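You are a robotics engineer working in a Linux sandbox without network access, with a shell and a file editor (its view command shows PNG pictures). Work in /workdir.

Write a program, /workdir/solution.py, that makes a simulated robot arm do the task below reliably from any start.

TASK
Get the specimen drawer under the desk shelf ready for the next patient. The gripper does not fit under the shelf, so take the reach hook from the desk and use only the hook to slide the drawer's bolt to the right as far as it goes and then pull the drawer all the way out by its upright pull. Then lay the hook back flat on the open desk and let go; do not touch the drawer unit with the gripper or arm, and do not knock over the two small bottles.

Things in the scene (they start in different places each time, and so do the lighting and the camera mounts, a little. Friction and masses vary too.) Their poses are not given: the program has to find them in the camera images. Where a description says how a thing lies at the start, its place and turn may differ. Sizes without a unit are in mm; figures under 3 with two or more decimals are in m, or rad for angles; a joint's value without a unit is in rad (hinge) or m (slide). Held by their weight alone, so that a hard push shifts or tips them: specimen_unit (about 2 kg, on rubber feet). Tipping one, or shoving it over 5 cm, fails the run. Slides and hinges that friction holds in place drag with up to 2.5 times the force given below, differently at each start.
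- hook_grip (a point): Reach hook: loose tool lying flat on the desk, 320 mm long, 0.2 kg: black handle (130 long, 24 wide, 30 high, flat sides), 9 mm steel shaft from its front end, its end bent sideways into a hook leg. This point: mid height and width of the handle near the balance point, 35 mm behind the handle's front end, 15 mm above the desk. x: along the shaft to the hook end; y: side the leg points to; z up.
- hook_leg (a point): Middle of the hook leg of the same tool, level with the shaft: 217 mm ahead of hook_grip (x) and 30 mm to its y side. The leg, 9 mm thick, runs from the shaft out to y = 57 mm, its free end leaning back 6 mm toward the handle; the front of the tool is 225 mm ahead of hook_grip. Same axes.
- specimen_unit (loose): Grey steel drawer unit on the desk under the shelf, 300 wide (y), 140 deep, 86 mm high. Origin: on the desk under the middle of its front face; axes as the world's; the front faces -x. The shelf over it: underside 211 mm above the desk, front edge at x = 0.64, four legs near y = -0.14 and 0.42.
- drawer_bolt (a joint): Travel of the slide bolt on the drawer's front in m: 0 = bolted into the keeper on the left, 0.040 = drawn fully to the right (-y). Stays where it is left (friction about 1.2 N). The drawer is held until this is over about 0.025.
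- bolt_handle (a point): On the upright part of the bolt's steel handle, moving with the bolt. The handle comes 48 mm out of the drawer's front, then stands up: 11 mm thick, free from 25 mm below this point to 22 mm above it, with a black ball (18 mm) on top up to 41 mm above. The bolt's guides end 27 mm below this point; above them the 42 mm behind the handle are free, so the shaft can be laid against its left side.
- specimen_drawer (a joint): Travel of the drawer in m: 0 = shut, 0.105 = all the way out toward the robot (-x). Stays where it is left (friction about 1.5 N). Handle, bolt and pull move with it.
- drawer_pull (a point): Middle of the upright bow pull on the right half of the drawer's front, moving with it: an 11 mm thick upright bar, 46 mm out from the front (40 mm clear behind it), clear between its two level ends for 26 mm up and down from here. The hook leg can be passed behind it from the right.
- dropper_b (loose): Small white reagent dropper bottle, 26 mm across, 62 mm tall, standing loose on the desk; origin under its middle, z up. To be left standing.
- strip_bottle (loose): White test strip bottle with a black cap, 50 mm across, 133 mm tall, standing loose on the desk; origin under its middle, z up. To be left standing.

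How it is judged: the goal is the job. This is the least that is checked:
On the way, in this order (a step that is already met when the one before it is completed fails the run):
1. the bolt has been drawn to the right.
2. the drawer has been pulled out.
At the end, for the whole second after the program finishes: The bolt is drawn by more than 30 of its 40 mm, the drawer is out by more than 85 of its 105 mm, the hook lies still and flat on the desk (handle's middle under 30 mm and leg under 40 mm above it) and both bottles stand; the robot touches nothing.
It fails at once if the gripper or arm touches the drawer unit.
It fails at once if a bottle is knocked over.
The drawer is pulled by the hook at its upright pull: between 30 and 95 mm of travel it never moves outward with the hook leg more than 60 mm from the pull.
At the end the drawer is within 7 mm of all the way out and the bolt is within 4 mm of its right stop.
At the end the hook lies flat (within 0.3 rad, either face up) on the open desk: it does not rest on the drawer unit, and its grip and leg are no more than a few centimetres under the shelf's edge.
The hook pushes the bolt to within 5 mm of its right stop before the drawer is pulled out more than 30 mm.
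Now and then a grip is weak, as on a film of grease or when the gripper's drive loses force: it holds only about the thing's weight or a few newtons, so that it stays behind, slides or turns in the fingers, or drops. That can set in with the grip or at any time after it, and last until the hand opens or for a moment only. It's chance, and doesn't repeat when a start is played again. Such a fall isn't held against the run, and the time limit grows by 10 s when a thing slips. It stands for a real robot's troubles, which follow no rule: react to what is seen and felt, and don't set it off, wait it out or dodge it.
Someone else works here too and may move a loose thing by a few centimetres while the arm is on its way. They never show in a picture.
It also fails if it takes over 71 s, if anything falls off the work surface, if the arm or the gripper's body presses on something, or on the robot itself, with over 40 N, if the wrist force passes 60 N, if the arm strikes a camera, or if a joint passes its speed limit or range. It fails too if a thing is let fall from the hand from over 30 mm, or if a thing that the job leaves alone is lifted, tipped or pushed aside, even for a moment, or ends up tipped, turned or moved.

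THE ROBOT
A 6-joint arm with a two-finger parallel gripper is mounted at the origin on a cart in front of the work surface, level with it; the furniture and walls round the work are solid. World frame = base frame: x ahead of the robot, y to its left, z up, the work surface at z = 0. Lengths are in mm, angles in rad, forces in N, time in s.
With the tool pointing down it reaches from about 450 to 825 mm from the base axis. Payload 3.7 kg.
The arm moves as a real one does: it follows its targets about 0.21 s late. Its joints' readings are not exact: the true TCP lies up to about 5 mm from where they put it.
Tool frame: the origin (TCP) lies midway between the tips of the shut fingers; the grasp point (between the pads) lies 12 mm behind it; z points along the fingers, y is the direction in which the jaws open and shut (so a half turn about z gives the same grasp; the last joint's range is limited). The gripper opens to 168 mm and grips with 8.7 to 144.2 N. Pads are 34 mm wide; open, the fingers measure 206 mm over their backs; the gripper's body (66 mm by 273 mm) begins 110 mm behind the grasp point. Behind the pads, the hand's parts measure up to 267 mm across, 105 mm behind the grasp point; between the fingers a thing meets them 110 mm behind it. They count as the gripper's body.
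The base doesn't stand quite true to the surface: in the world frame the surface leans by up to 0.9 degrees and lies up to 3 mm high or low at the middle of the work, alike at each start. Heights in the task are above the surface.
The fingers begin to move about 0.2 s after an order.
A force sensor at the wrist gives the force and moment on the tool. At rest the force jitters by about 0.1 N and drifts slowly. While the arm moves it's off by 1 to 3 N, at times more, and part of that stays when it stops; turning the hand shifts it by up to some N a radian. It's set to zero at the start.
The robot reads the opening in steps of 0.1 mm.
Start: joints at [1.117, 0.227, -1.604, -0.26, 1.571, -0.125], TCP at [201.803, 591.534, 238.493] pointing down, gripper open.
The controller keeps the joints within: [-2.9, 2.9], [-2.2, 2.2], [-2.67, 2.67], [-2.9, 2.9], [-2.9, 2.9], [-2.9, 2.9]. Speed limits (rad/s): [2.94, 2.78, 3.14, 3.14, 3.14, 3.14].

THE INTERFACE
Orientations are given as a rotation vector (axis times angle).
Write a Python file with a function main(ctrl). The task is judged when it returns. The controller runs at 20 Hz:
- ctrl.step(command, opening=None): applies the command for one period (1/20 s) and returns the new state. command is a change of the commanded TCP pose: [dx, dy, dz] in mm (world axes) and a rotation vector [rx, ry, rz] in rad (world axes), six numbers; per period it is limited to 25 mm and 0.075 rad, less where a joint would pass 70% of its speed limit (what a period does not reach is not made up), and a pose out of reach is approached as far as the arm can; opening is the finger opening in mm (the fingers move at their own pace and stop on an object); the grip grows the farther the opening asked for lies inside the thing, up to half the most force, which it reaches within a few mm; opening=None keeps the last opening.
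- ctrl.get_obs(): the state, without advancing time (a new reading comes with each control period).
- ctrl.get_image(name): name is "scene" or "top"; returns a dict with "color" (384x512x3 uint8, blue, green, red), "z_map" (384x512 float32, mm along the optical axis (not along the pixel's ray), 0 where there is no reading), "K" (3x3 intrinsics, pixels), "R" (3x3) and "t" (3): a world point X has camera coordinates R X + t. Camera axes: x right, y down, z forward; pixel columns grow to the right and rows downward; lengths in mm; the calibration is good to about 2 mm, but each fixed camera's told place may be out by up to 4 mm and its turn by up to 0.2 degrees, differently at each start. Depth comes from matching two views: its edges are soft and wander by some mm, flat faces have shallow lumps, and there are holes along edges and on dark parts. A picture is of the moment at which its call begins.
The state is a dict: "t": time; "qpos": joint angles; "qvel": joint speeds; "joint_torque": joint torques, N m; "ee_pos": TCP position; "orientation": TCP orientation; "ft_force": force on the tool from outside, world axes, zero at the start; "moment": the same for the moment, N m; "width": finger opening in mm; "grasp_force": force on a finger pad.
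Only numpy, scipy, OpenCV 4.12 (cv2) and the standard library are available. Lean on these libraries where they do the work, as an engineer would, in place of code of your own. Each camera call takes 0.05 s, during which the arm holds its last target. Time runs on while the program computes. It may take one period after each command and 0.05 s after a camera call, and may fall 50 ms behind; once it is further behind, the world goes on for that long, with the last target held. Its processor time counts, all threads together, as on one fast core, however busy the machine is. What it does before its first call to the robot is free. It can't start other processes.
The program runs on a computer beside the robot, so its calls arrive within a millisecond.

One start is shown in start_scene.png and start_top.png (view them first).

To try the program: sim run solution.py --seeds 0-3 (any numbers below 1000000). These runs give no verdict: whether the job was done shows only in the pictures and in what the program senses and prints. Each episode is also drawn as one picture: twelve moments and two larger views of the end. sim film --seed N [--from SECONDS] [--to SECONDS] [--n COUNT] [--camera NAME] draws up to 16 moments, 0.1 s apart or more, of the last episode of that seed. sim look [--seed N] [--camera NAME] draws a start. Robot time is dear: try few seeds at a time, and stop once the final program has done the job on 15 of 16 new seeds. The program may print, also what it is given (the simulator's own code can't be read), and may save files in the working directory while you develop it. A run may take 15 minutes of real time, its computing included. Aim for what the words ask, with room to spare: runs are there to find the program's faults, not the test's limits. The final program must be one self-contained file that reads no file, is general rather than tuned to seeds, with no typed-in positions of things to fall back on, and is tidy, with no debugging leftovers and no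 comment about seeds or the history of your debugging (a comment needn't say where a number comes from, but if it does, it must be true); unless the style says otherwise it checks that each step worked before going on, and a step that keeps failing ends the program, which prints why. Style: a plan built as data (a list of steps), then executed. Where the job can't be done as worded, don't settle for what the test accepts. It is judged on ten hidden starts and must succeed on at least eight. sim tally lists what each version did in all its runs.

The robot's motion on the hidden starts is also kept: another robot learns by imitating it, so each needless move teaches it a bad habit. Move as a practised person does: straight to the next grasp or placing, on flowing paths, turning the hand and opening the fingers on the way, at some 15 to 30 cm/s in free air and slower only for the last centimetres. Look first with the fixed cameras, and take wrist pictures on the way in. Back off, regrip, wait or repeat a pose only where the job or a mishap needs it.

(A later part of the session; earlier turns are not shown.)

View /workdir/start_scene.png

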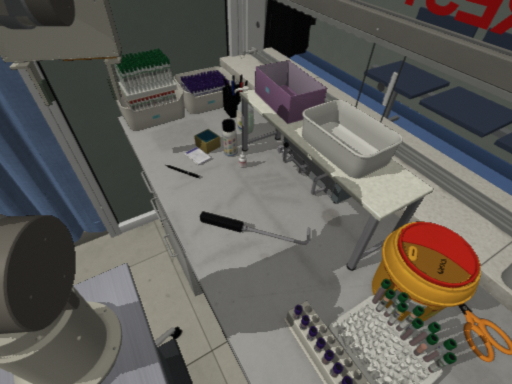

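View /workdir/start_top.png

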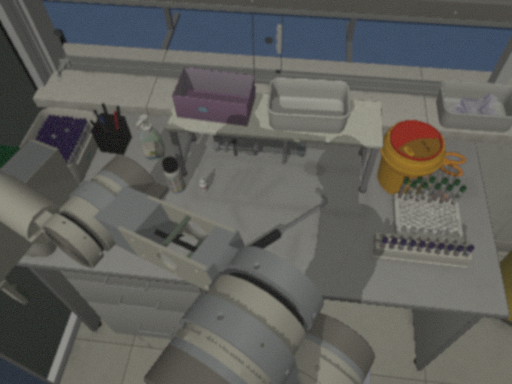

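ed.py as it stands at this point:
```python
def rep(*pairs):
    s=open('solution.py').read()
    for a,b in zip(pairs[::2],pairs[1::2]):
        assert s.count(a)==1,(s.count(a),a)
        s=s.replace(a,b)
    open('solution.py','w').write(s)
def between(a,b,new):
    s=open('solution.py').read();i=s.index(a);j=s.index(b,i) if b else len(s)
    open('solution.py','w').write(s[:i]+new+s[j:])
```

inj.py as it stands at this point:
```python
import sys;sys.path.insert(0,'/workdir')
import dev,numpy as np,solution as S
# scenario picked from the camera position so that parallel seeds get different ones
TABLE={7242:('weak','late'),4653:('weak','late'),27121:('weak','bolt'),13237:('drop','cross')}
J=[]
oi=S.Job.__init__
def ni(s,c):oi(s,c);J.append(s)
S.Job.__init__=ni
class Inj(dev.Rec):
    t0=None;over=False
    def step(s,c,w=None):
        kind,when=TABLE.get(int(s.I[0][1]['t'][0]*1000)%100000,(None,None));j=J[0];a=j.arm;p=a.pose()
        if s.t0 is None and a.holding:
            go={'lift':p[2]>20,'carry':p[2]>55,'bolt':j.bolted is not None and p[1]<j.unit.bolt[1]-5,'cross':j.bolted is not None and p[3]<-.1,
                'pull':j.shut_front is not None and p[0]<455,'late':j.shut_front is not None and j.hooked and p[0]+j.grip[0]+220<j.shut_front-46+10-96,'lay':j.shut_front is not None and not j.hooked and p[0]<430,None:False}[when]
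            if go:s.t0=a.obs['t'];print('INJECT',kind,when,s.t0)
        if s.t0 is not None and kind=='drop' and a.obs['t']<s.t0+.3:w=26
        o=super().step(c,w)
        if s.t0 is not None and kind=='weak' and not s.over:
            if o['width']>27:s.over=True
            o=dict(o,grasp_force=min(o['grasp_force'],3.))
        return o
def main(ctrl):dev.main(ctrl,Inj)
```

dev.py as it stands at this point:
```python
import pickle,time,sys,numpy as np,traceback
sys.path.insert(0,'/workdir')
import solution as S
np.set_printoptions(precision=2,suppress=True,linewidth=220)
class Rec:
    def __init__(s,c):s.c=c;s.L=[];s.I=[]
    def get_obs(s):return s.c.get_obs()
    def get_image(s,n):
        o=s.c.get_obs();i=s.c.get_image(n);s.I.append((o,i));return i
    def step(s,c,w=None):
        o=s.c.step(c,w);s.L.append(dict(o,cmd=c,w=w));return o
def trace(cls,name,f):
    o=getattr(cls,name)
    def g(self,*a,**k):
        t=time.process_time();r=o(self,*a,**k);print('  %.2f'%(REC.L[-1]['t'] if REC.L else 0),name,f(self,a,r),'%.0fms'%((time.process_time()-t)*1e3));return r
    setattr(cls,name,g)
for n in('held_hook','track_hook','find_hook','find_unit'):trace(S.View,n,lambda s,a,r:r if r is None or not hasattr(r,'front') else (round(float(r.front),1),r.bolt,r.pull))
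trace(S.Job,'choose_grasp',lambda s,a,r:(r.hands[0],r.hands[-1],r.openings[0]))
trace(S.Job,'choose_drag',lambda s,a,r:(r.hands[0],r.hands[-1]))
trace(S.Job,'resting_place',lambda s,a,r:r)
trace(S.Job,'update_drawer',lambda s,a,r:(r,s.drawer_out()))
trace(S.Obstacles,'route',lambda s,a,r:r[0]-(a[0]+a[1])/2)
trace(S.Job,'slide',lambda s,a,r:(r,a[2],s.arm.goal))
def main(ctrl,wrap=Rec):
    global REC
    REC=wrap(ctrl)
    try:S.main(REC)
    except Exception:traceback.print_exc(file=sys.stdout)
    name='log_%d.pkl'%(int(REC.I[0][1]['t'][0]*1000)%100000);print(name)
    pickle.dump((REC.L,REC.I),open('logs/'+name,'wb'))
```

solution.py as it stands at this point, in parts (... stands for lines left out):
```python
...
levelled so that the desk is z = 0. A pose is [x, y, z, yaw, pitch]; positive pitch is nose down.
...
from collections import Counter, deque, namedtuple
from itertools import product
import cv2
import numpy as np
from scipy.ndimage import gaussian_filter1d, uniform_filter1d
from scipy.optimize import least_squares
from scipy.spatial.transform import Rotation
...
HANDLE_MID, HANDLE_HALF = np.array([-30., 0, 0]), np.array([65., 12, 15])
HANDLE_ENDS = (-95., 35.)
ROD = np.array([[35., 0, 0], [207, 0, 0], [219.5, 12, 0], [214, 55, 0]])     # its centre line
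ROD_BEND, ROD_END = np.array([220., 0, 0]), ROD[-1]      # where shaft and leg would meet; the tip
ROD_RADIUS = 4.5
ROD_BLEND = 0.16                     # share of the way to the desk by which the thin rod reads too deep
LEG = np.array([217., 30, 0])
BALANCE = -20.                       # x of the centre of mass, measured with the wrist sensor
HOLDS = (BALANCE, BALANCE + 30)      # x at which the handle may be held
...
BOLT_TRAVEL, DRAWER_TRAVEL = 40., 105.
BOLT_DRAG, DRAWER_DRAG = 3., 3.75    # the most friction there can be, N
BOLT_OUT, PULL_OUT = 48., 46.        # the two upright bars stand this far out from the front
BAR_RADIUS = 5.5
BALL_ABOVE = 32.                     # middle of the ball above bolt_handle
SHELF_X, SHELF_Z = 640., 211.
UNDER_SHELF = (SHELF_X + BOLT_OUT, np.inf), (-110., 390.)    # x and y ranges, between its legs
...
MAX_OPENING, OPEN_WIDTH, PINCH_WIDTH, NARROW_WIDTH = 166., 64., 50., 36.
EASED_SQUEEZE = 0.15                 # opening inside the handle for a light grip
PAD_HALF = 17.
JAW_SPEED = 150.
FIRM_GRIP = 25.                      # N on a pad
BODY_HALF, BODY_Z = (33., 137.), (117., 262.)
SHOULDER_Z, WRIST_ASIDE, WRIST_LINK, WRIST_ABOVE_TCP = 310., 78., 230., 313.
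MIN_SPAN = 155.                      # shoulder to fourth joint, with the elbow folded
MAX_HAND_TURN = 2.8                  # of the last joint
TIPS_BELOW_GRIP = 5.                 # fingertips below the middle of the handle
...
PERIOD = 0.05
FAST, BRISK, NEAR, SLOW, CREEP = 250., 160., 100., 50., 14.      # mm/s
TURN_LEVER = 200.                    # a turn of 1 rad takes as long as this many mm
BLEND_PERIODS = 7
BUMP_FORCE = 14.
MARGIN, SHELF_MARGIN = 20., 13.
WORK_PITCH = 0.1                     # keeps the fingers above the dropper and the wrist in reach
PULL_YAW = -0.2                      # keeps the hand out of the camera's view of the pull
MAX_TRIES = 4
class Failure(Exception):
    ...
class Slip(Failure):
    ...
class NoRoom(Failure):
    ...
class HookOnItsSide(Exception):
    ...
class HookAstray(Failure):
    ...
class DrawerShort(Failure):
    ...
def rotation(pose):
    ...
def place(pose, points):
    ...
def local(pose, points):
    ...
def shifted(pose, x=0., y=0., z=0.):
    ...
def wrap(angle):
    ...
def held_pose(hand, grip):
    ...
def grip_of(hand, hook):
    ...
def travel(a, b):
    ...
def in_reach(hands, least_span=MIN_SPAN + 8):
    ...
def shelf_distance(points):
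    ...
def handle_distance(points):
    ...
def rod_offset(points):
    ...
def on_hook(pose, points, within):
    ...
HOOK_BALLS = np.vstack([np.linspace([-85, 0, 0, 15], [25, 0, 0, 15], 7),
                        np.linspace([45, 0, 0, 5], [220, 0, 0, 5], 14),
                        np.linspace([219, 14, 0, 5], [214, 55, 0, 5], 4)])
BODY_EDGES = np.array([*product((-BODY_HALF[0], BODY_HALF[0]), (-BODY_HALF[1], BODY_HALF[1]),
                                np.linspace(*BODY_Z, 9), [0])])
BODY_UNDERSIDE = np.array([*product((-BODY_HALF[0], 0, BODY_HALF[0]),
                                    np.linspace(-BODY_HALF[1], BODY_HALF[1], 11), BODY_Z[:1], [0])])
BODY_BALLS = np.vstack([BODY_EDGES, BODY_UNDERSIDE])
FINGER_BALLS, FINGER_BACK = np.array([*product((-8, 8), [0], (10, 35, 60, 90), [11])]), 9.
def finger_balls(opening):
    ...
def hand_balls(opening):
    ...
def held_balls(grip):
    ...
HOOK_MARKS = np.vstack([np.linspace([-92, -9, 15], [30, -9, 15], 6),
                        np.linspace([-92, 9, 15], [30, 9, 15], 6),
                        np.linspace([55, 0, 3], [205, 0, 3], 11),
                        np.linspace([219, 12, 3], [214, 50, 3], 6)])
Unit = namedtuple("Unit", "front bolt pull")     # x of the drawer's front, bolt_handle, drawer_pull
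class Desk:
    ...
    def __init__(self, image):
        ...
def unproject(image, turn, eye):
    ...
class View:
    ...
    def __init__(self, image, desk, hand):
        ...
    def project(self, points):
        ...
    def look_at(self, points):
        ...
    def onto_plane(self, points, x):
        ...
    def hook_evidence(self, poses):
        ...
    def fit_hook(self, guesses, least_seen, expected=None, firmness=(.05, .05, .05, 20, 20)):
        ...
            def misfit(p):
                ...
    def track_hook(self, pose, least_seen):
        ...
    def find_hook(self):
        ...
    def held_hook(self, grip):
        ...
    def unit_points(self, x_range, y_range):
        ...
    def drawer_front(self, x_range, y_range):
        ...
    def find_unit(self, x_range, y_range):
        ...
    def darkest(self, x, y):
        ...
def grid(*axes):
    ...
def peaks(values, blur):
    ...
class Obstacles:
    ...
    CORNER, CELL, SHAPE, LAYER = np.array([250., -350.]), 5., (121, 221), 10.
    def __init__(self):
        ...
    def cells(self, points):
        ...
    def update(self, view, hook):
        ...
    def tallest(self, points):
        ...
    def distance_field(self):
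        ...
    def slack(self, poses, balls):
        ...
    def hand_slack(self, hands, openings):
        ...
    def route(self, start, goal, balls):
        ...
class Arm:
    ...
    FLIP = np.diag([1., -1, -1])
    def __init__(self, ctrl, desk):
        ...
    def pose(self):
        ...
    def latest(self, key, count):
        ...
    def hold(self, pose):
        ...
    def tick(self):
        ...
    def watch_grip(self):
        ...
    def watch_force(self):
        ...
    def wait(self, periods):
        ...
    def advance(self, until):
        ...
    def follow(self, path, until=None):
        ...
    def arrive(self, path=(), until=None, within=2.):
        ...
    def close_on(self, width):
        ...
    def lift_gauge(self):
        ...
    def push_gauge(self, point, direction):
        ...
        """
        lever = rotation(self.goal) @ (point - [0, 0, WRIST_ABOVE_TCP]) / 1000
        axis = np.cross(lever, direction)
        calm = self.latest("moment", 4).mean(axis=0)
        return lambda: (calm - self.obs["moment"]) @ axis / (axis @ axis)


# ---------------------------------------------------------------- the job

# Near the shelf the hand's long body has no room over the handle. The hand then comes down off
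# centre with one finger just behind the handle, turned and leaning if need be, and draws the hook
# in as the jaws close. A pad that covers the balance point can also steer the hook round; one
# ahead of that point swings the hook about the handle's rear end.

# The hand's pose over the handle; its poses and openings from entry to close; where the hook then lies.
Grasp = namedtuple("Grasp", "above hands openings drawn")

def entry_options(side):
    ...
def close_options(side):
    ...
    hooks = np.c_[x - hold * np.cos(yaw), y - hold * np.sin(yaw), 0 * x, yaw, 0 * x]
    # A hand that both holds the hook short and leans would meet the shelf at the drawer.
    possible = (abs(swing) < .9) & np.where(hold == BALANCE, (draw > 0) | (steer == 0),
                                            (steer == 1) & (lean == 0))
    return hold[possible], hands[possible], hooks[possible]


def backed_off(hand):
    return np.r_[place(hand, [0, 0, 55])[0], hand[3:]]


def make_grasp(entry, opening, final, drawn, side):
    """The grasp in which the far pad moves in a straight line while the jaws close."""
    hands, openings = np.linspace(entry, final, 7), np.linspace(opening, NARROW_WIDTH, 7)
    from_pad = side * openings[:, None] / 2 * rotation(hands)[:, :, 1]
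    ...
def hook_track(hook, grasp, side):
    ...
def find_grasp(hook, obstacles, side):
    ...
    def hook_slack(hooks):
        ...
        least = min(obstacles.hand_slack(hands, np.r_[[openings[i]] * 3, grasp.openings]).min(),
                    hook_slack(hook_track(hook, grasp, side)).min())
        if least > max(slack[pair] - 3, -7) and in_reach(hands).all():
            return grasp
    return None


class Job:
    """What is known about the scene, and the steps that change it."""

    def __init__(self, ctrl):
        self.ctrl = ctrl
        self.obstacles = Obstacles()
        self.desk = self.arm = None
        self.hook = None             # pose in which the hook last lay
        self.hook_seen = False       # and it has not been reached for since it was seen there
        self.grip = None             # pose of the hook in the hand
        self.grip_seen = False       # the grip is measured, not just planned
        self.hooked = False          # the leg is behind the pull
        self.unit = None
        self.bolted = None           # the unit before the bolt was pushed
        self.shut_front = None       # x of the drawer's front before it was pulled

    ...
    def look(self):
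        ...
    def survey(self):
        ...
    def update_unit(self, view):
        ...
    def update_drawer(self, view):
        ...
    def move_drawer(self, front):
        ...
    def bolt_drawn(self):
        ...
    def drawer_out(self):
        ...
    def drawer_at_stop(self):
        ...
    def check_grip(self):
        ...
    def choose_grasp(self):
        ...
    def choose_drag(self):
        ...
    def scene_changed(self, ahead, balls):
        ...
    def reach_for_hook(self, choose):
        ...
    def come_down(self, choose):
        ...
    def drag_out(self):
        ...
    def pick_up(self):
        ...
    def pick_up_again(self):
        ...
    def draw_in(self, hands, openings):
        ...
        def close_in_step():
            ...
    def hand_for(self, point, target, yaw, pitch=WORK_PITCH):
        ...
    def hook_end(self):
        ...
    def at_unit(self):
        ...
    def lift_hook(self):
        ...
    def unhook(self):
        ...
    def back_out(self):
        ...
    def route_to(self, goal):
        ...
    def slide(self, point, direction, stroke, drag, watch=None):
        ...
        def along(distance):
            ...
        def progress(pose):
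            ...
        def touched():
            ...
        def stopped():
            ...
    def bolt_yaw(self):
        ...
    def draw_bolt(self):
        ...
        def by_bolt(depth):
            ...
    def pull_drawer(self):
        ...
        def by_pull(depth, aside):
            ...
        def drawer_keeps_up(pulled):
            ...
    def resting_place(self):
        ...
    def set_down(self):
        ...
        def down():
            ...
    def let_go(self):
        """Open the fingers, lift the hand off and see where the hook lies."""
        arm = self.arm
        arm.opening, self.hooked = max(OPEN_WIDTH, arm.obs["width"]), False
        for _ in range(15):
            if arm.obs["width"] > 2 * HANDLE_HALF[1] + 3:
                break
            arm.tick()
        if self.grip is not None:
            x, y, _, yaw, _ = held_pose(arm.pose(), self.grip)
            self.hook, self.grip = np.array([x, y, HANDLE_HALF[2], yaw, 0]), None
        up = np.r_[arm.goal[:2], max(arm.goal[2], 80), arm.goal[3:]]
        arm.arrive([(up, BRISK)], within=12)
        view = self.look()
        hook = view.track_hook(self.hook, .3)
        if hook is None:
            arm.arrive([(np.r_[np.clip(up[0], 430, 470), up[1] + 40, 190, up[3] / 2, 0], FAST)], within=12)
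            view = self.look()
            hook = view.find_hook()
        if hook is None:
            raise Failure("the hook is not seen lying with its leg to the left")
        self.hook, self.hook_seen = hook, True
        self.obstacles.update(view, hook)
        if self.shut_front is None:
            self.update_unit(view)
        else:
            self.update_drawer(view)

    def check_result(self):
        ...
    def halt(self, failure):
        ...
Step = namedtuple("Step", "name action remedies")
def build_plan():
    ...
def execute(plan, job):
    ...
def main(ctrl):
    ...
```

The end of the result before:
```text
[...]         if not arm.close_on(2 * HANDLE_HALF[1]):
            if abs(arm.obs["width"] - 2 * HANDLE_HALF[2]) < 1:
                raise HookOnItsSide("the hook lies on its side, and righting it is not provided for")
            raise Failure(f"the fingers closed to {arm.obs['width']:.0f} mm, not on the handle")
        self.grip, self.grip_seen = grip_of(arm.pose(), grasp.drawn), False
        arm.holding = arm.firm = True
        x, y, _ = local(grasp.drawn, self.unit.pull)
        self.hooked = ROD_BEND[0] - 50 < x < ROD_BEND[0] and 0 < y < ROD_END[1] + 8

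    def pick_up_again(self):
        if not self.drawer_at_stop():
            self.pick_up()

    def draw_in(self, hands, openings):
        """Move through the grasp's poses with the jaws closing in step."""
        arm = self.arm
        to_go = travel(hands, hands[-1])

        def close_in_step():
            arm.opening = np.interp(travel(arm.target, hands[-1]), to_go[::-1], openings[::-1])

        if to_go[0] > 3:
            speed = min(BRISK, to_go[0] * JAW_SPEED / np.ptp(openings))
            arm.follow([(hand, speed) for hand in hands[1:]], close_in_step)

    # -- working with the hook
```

```bash
cd /workdir && python3 - <<'E'
from ed import *
rep('''def backed_off(hand):
    return np.r_[place(hand, [0, 0, 55])[0], hand[3:]]
''','''def backed_off(hand, distance=55.):
    """The hand's pose, drawn back along its fingers."""
    return np.r_[place(hand, [0, 0, distance])[0], hand[3:]]
''',"        up = np.r_[arm.goal[:2], max(arm.goal[2], 80), arm.goal[3:]]\n","        up = backed_off(arm.goal, max(80 - arm.goal[2], 0))\n",
"# ---------------------------------------------------------------- the job\n","# ---------------------------------------------------------------- grasps\n",
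"class Job:\n","# ---------------------------------------------------------------- the job\n\nclass Job:\n",
"# the leg is behind the pull\n","# the leg is behind the pull\n")
E
sed -i "s/^TABLE=.*/TABLE={4653:('weak','pull'),13237:('drop','cross')}/" inj.py; sim run inj.py --seeds 1,8 2>&1 | grep -E 'seed|peaks|INJECT|Trying|Done|Stopped|Error' | cut -c1-200; sim run solution.py --seeds 500-507 2>&1 | cut -c1-200
```

```text
seed 1: ran (25.13 s, 0.23 s of it while the program computed)
  peaks (forces smoothed over 0.04 s; joint_speed as a share of its limit): {'wrist_N': 26.33, 'joint_speed': 0.42}
    INJECT weak pull 11.8833
    Trying again to pull the drawer out: the grip gave way.
    Done: bolt pushed 38 mm to its stop, drawer out 106 mm.
seed 8: ran (22.95 s, 0.1 s of it while the program computed)
  peaks (forces smoothed over 0.04 s; joint_speed as a share of its limit): {'wrist_N': 23.63, 'joint_speed': 0.45}; upsets: ['reach_hook was moved 16 mm at 2.7 s']
    INJECT drop cross 11.35
    Trying again to pull the drawer out: the hook's leg shifted 43 mm in the hand.
    Trying again to lay the hook down: the hook left the fingers.
    Done: bolt pushed 39 mm to its stop, drawer out 106 mm.
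seed 1 drawn, picture: /workdir/pics/film_174_1.png
seed 8 drawn, picture: /workdir/pics/film_174_8.png
seed 500: ran (18.39 s, 0.14 s of it while the program computed)
  peaks (forces smoothed over 0.04 s; joint_speed as a share of its limit): {'wrist_N': 24.42, 'joint_speed': 0.38}; upsets: ['reach_hook was moved 22 mm at 2.7 s']
  printed:
    Done: bolt pushed 37 mm to its stop, drawer out 104 mm.
seed 501: ran (17.97 s, 0.17 s of it while the program computed)
  peaks (forces smoothed over 0.04 s; joint_speed as a share of its limit): {'wrist_N': 22.7, 'joint_speed': 0.29}
  printed:
    Done: bolt pushed 36 mm to its stop, drawer out 107 mm.
seed 502: ran (22.76 s, 0.21 s of it while the program computed)
  peaks (forces smoothed over 0.04 s; joint_speed as a share of its limit): {'wrist_N': 16.67, 'joint_speed': 0.42}; upsets: ['reach_hook was moved 20 mm at 2.5 s']
  printed:
    Trying again to draw the bolt: the grip gave way.
    Trying again to lay the hook down: the hook left the fingers.
    Done: bolt pushed 40 mm to its stop, drawer out 106 mm.
seed 503: ran (18.49 s, 0.14 s of it while the program computed)
  peaks (forces smoothed over 0.04 s; joint_speed as a share of its limit): {'wrist_N': 20.56, 'joint_speed': 0.33}
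  printed:
    Done: bolt pushed 34 mm to its stop, drawer out 106 mm.
seed 504: ran (19.68 s, 0.08 s of it while the program computed)
  peaks (forces smoothed over 0.04 s; joint_speed as a share of its limit): {'wrist_N': 22.94, 'joint_speed': 0.41}
  printed:
    Done: bolt pushed 35 mm to its stop, drawer out 104 mm.
seed 505: ran (21.01 s, 0.16 s of it while the program computed)
  peaks (forces smoothed over 0.04 s; joint_speed as a share of its limit): {'wrist_N': 25.73, 'joint_speed': 0.43}
  printed:
    Trying again to draw the bolt: the grip gave way.
    Trying again to lay the hook down: the hook left the fingers.
    Done: bolt pushed 36 mm to its stop, drawer out 104 mm.
seed 506: ran (20.63 s, 0.13 s of it while the program computed)
  peaks (forces smoothed over 0.04 s; joint_speed as a share of its limit): {'wrist_N': 25.28, 'joint_speed': 0.42}; upsets: ['reach_hook was moved 34 mm at 2.9 s']
  printed:
    Done: bolt pushed 37 mm to its stop, drawer out 106 mm.
seed 507: ran (19.57 s, 0.12 s of it while the program computed)
  peaks (forces smoothed over 0.04 s; joint_speed as a share of its limit): {'wrist_N': 18.38, 'joint_speed': 0.39}
  printed:
    Done: bolt pushed 36 mm to its stop, drawer out 105 mm.
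seed 500 drawn, picture: /workdir/pics/film_182_500.png
seed 501 drawn, picture: /workdir/pics/film_182_501.png
seed 502 drawn, picture: /workdir/pics/film_182_502.png
seed 503 drawn, picture: /workdir/pics/film_182_503.png
seed 504 drawn, picture: /workdir/pics/film_182_504.png
seed 505 drawn, picture: /workdir/pics/film_182_505.png
seed 506 drawn, picture: /workdir/pics/film_182_506.png
seed 507 drawn, picture: /workdir/pics/film_182_507.png
8 run
```

```bash
cd /workdir && sim run solution.py --seeds 508-515 2>&1 | cut -c1-200; sim film --seed 502 --from 4.4 --to 10.4 --n 16; sim tally | tail -12
```

View /workdir/pics/film_182_505.png

```text
seed 508: ran (19.16 s, 0.16 s of it while the program computed)
  peaks (forces smoothed over 0.04 s; joint_speed as a share of its limit): {'wrist_N': 18.79, 'joint_speed': 0.38}; upsets: ['reach_hook was moved 34 mm at 2.9 s']
  printed:
    Done: bolt pushed 37 mm to its stop, drawer out 106 mm.
seed 509: ran (21.14 s, 0.14 s of it while the program computed)
  peaks (forces smoothed over 0.04 s; joint_speed as a share of its limit): {'wrist_N': 24.64, 'joint_speed': 0.39}
  printed:
    Trying again to draw the bolt: the grip gave way.
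    Trying again to lay the hook down: the hook left the fingers.
    Done: bolt pushed 36 mm to its stop, drawer out 108 mm.
seed 510: ran (20.17 s, 0.23 s of it while the program computed)
  peaks (forces smoothed over 0.04 s; joint_speed as a share of its limit): {'wrist_N': 15.34, 'joint_speed': 0.34}
  printed:
    Done: bolt pushed 36 mm to its stop, drawer out 104 mm.
seed 511: ran (19.32 s, 0.12 s of it while the program computed)
  peaks (forces smoothed over 0.04 s; joint_speed as a share of its limit): {'wrist_N': 19.69, 'joint_speed': 0.43}
  printed:
    Done: bolt pushed 35 mm to its stop, drawer out 104 mm.
seed 512: ran (18.39 s, 0.14 s of it while the program computed)
  peaks (forces smoothed over 0.04 s; joint_speed as a share of its limit): {'wrist_N': 22.98, 'joint_speed': 0.39}
  printed:
    Done: bolt pushed 38 mm to its stop, drawer out 103 mm.
seed 513: ran (18.97 s, 0.17 s of it while the program computed)
  peaks (forces smoothed over 0.04 s; joint_speed as a share of its limit): {'wrist_N': 21.03, 'joint_speed': 0.43}; upsets: ['reach_hook was moved 31 mm at 2.6 s']
  printed:
    Done: bolt pushed 38 mm to its stop, drawer out 106 mm.
seed 514: ran (18.63 s, 0.13 s of it while the program computed)
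  peaks (forces smoothed over 0.04 s; joint_speed as a share of its limit): {'wrist_N': 26.16, 'joint_speed': 0.43}
  printed:
    Done: bolt pushed 35 mm to its stop, drawer out 106 mm.
seed 515: ran (22.03 s, 0.13 s of it while the program computed)
  peaks (forces smoothed over 0.04 s; joint_speed as a share of its limit): {'wrist_N': 18.35, 'joint_speed': 0.36}
  printed:
    Trying again to draw the bolt: the grip gave way.
    Trying again to lay the hook down: the hook left the fingers.
    Done: bolt pushed 36 mm to its stop, drawer out 104 mm.
seed 508 drawn, picture: /workdir/pics/film_190_508.png
seed 509 drawn, picture: /workdir/pics/film_190_509.png
seed 510 drawn, picture: /workdir/pics/film_190_510.png
seed 511 drawn, picture: /workdir/pics/film_190_511.png
seed 512 drawn, picture: /workdir/pics/film_190_512.png
seed 513 drawn, picture: /workdir/pics/film_190_513.png
seed 514 drawn, picture: /workdir/pics/film_190_514.png
seed 515 drawn, picture: /workdir/pics/film_190_515.png
8 run
picture: /workdir/pics/part_5_502.png
version 5, dev.py: 1 runs, on seeds 0; peak wrist force 8 N, highest fall 0 mm
version 6, dev.py: 26 runs, on seeds 0-19,106,111,209,212,215; peak wrist force 35 N, highest fall 0 mm
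version 7, inj.py: 7 runs, on seeds 0-4,7,10; peak wrist force 27 N, highest fall 40 mm
version 8, solution.py: 16 runs, on seeds 100-115; peak wrist force 26 N, highest fall 0 mm
version 9, inj.py: 7 runs, on seeds 1,8,10,106,111; peak wrist force 26 N, highest fall 37 mm
version 10, solution.py: 16 runs, on seeds 200-215; peak wrist force 27 N, highest fall 0 mm
version 11, grab2.py: 56 runs, on seeds 6-7,9,11-14,16-19,204,209,212,215,300-339,405; peak wrist force 0 N, highest fall 0 mm
version 12, dev.py: 10 runs, on seeds 10,13,15,212,215,313,315,335; peak wrist force 41 N, highest fall 0 mm
version 13, solution.py: 8 runs, on seeds 400-407; peak wrist force 27 N, highest fall 0 mm
version 14, dev.py: 1 runs, on seeds 405; peak wrist force 22 N, highest fall 0 mm
version 15, inj.py: 2 runs, on seeds 1,8; peak wrist force 26 N, highest fall 32 mm
version 16, solution.py as it stands: 16 runs, on seeds 500-515; peak wrist force 26 N, highest fall 0 mm
```

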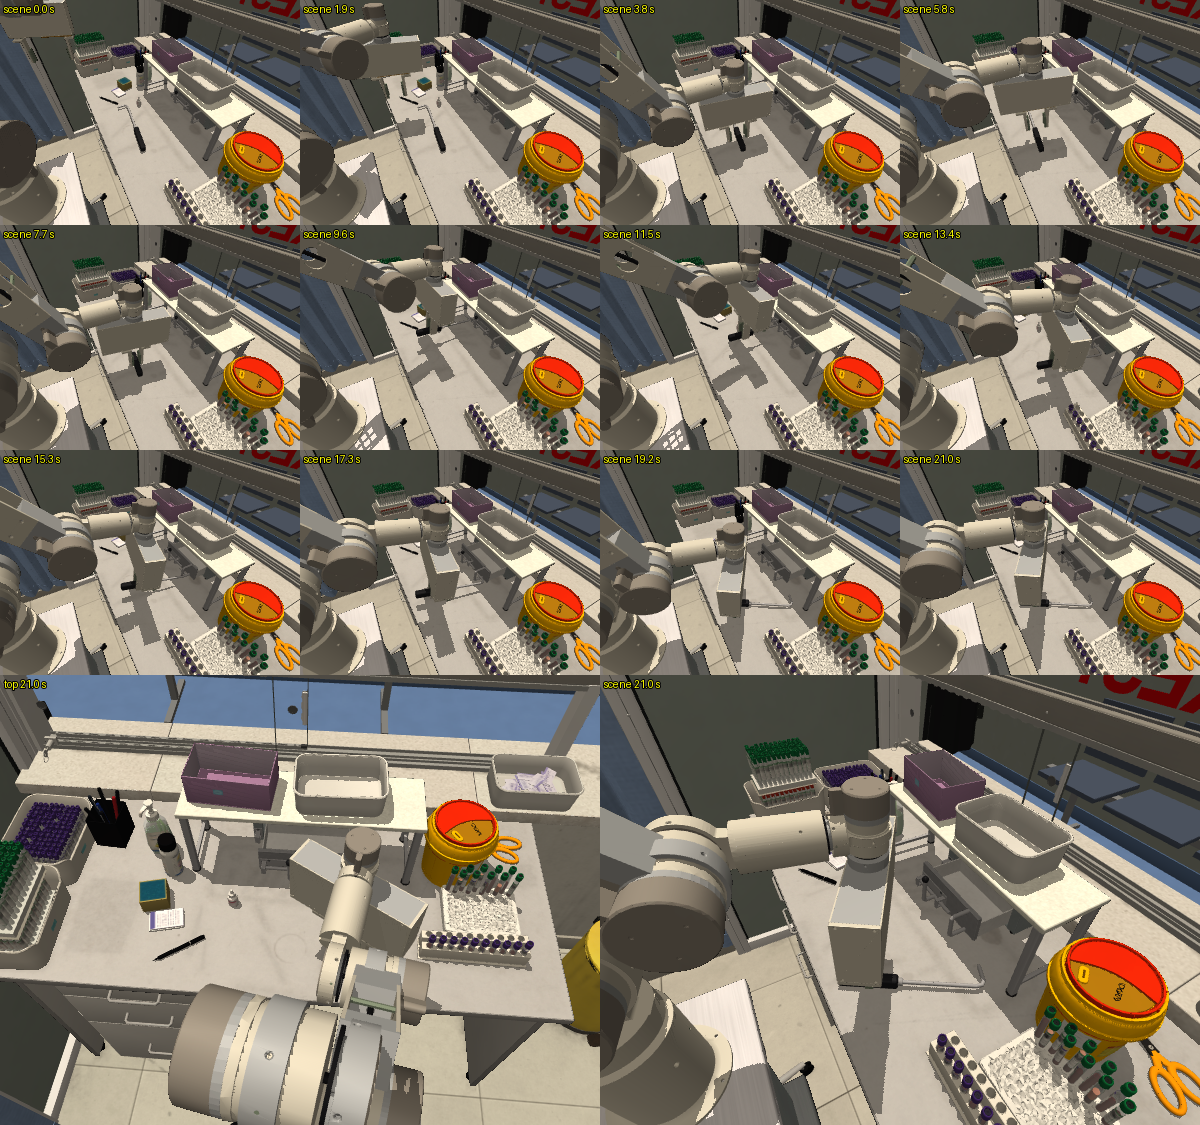

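View /workdir/pics/part_5_502.png

```bash
cd /workdir && cp pics/film_190_509.png keep509.png; sim run dev.py --seeds 505,509,515 2>&1 | grep -E 'seed|peaks|Trying|Done|Stopped|Error|log_|choose' | cut -c1-200
```

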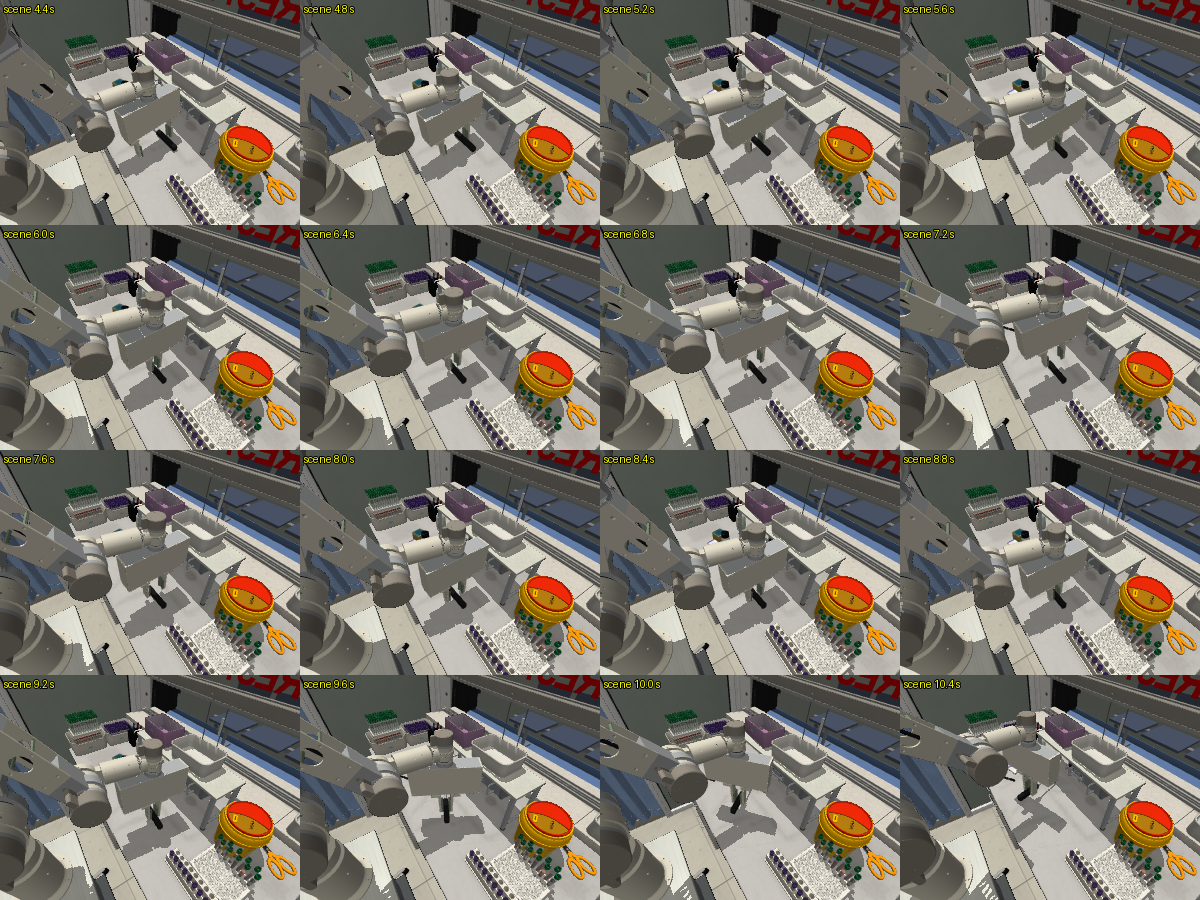

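```text
seed 505: ran (17.94 s, 0.19 s of it while the program computed)
  peaks (forces smoothed over 0.04 s; joint_speed as a share of its limit): {'wrist_N': 17.11, 'joint_speed': 0.43}
      0.00 choose_grasp (array([439.97,  88.3 ,  10.  ,   1.41,   0.  ]), array([439.97,  88.3 ,  10.  ,   1.41,   0.  ]), np.float64(64.0)) 68ms
    Done: bolt pushed 35 mm to its stop, drawer out 104 mm.
    log_1542.pkl
seed 509: ran (18.02 s, 0.12 s of it while the program computed)
  peaks (forces smoothed over 0.04 s; joint_speed as a share of its limit): {'wrist_N': 21.82, 'joint_speed': 0.37}
      0.00 choose_grasp (array([420.15,  63.15,  10.  ,   1.23,   0.  ]), array([420.15,  63.15,  10.  ,   1.23,   0.  ]), np.float64(64.0)) 71ms
    Done: bolt pushed 36 mm to its stop, drawer out 107 mm.
    log_3227.pkl
seed 515: ran (18.88 s, 0.18 s of it while the program computed)
  peaks (forces smoothed over 0.04 s; joint_speed as a share of its limit): {'wrist_N': 15.44, 'joint_speed': 0.38}
      0.00 choose_grasp (array([417.69, -91.62,  10.  ,   1.05,   0.  ]), array([417.69, -91.62,  10.  ,   1.05,   0.  ]), np.float64(64.0)) 64ms
    Done: bolt pushed 36 mm to its stop, drawer out 104 mm.
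    log_11193.pkl
seed 505 drawn, picture: /workdir/pics/film_193_505.png
seed 509 drawn, picture: /workdir/pics/film_193_509.png
seed 515 drawn, picture: /workdir/pics/film_193_515.png
```

```bash
cd /workdir && python3 - <<'E'
import cv2,numpy as np
T=[]
for s in range(500,516):
    im=cv2.imread(f'pics/film_{182 if s<508 else 190}_{s}.png')
    t=np.hstack([im[800:1020,140:300],im[800:1020,820:1080]]).copy();cv2.putText(t,str(s),(2,14),0,.5,(0,0,255),2);T.append(t)
cv2.imwrite('a.png',np.vstack([np.hstack(T[i:i+4]) for i in range(0,16,4)]))
import ast,re
src=open('solution.py').read();t=ast.parse(src)
names=[n.name for n in ast.walk(t) if isinstance(n,(ast.FunctionDef,ast.ClassDef))]+[n.id for n in ast.walk(t) if isinstance(n,ast.Name) and n.id.isupper()]
print('unused',{n for n in names if len(re.findall(r'\b'+n+r'\b',src))<2},len(src.splitlines()))
E
grep -n -i -E 'seed|debug|open\(|pickle|print' solution.py; awk 'length>112' solution.py; sim tally | tail -2
```

View /workdir/a.png

```text
unused {'main'} 1243
1229:            print(f"Stopped: could not {step.name}: {reason}.")
1235:                print(f"Stopped: could not {step.name}: {failure}.")
1237:            print(f"Trying again to {step.name}: {failure}.")
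1239:    print(f"Done: bolt pushed {job.bolt_drawn():.0f} mm to its stop, drawer out {job.drawer_out():.0f} mm.")
version 15, inj.py: 2 runs, on seeds 1,8; peak wrist force 26 N, highest fall 32 mm
version 16, solution.py as it stands: 16 runs, on seeds 500-515; peak wrist force 26 N, highest fall 0 mm
```

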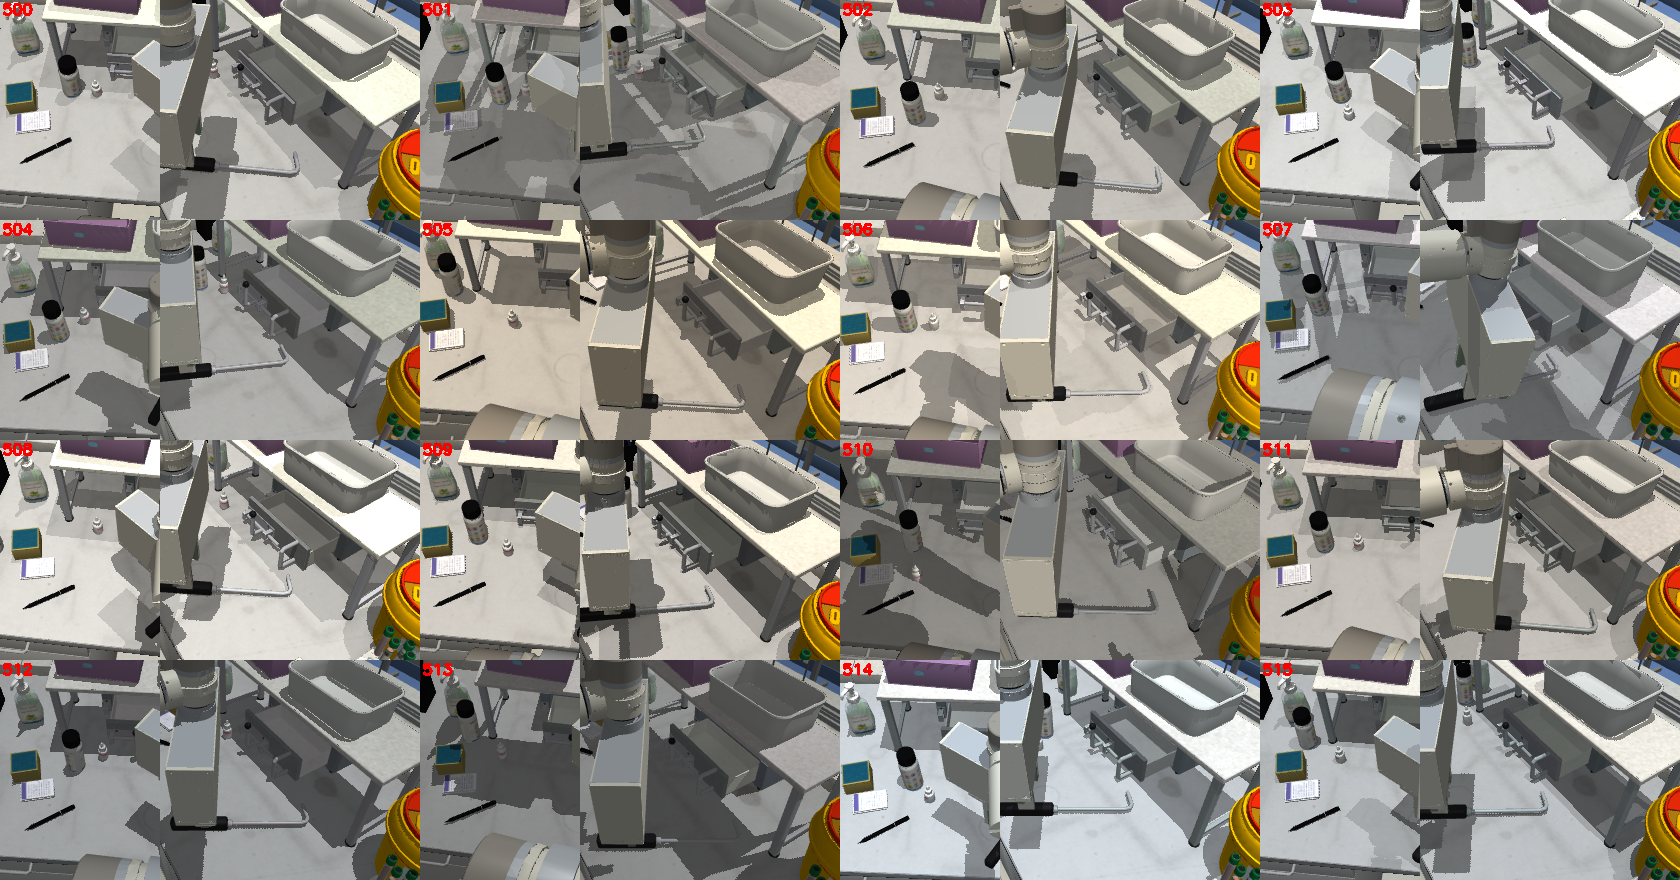

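View /workdir/pics/film_190_508.png

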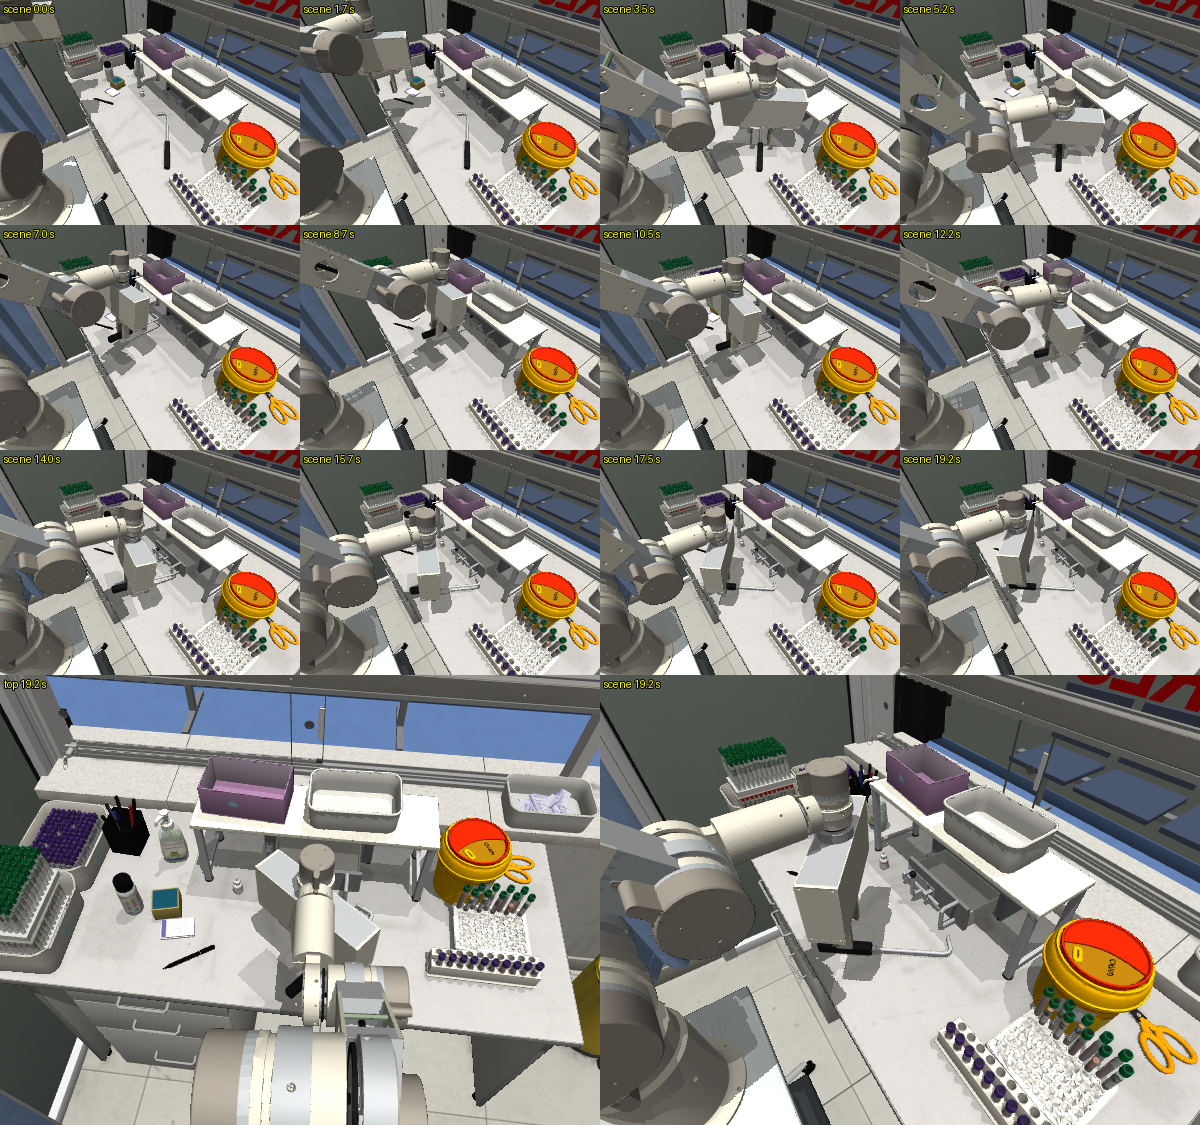

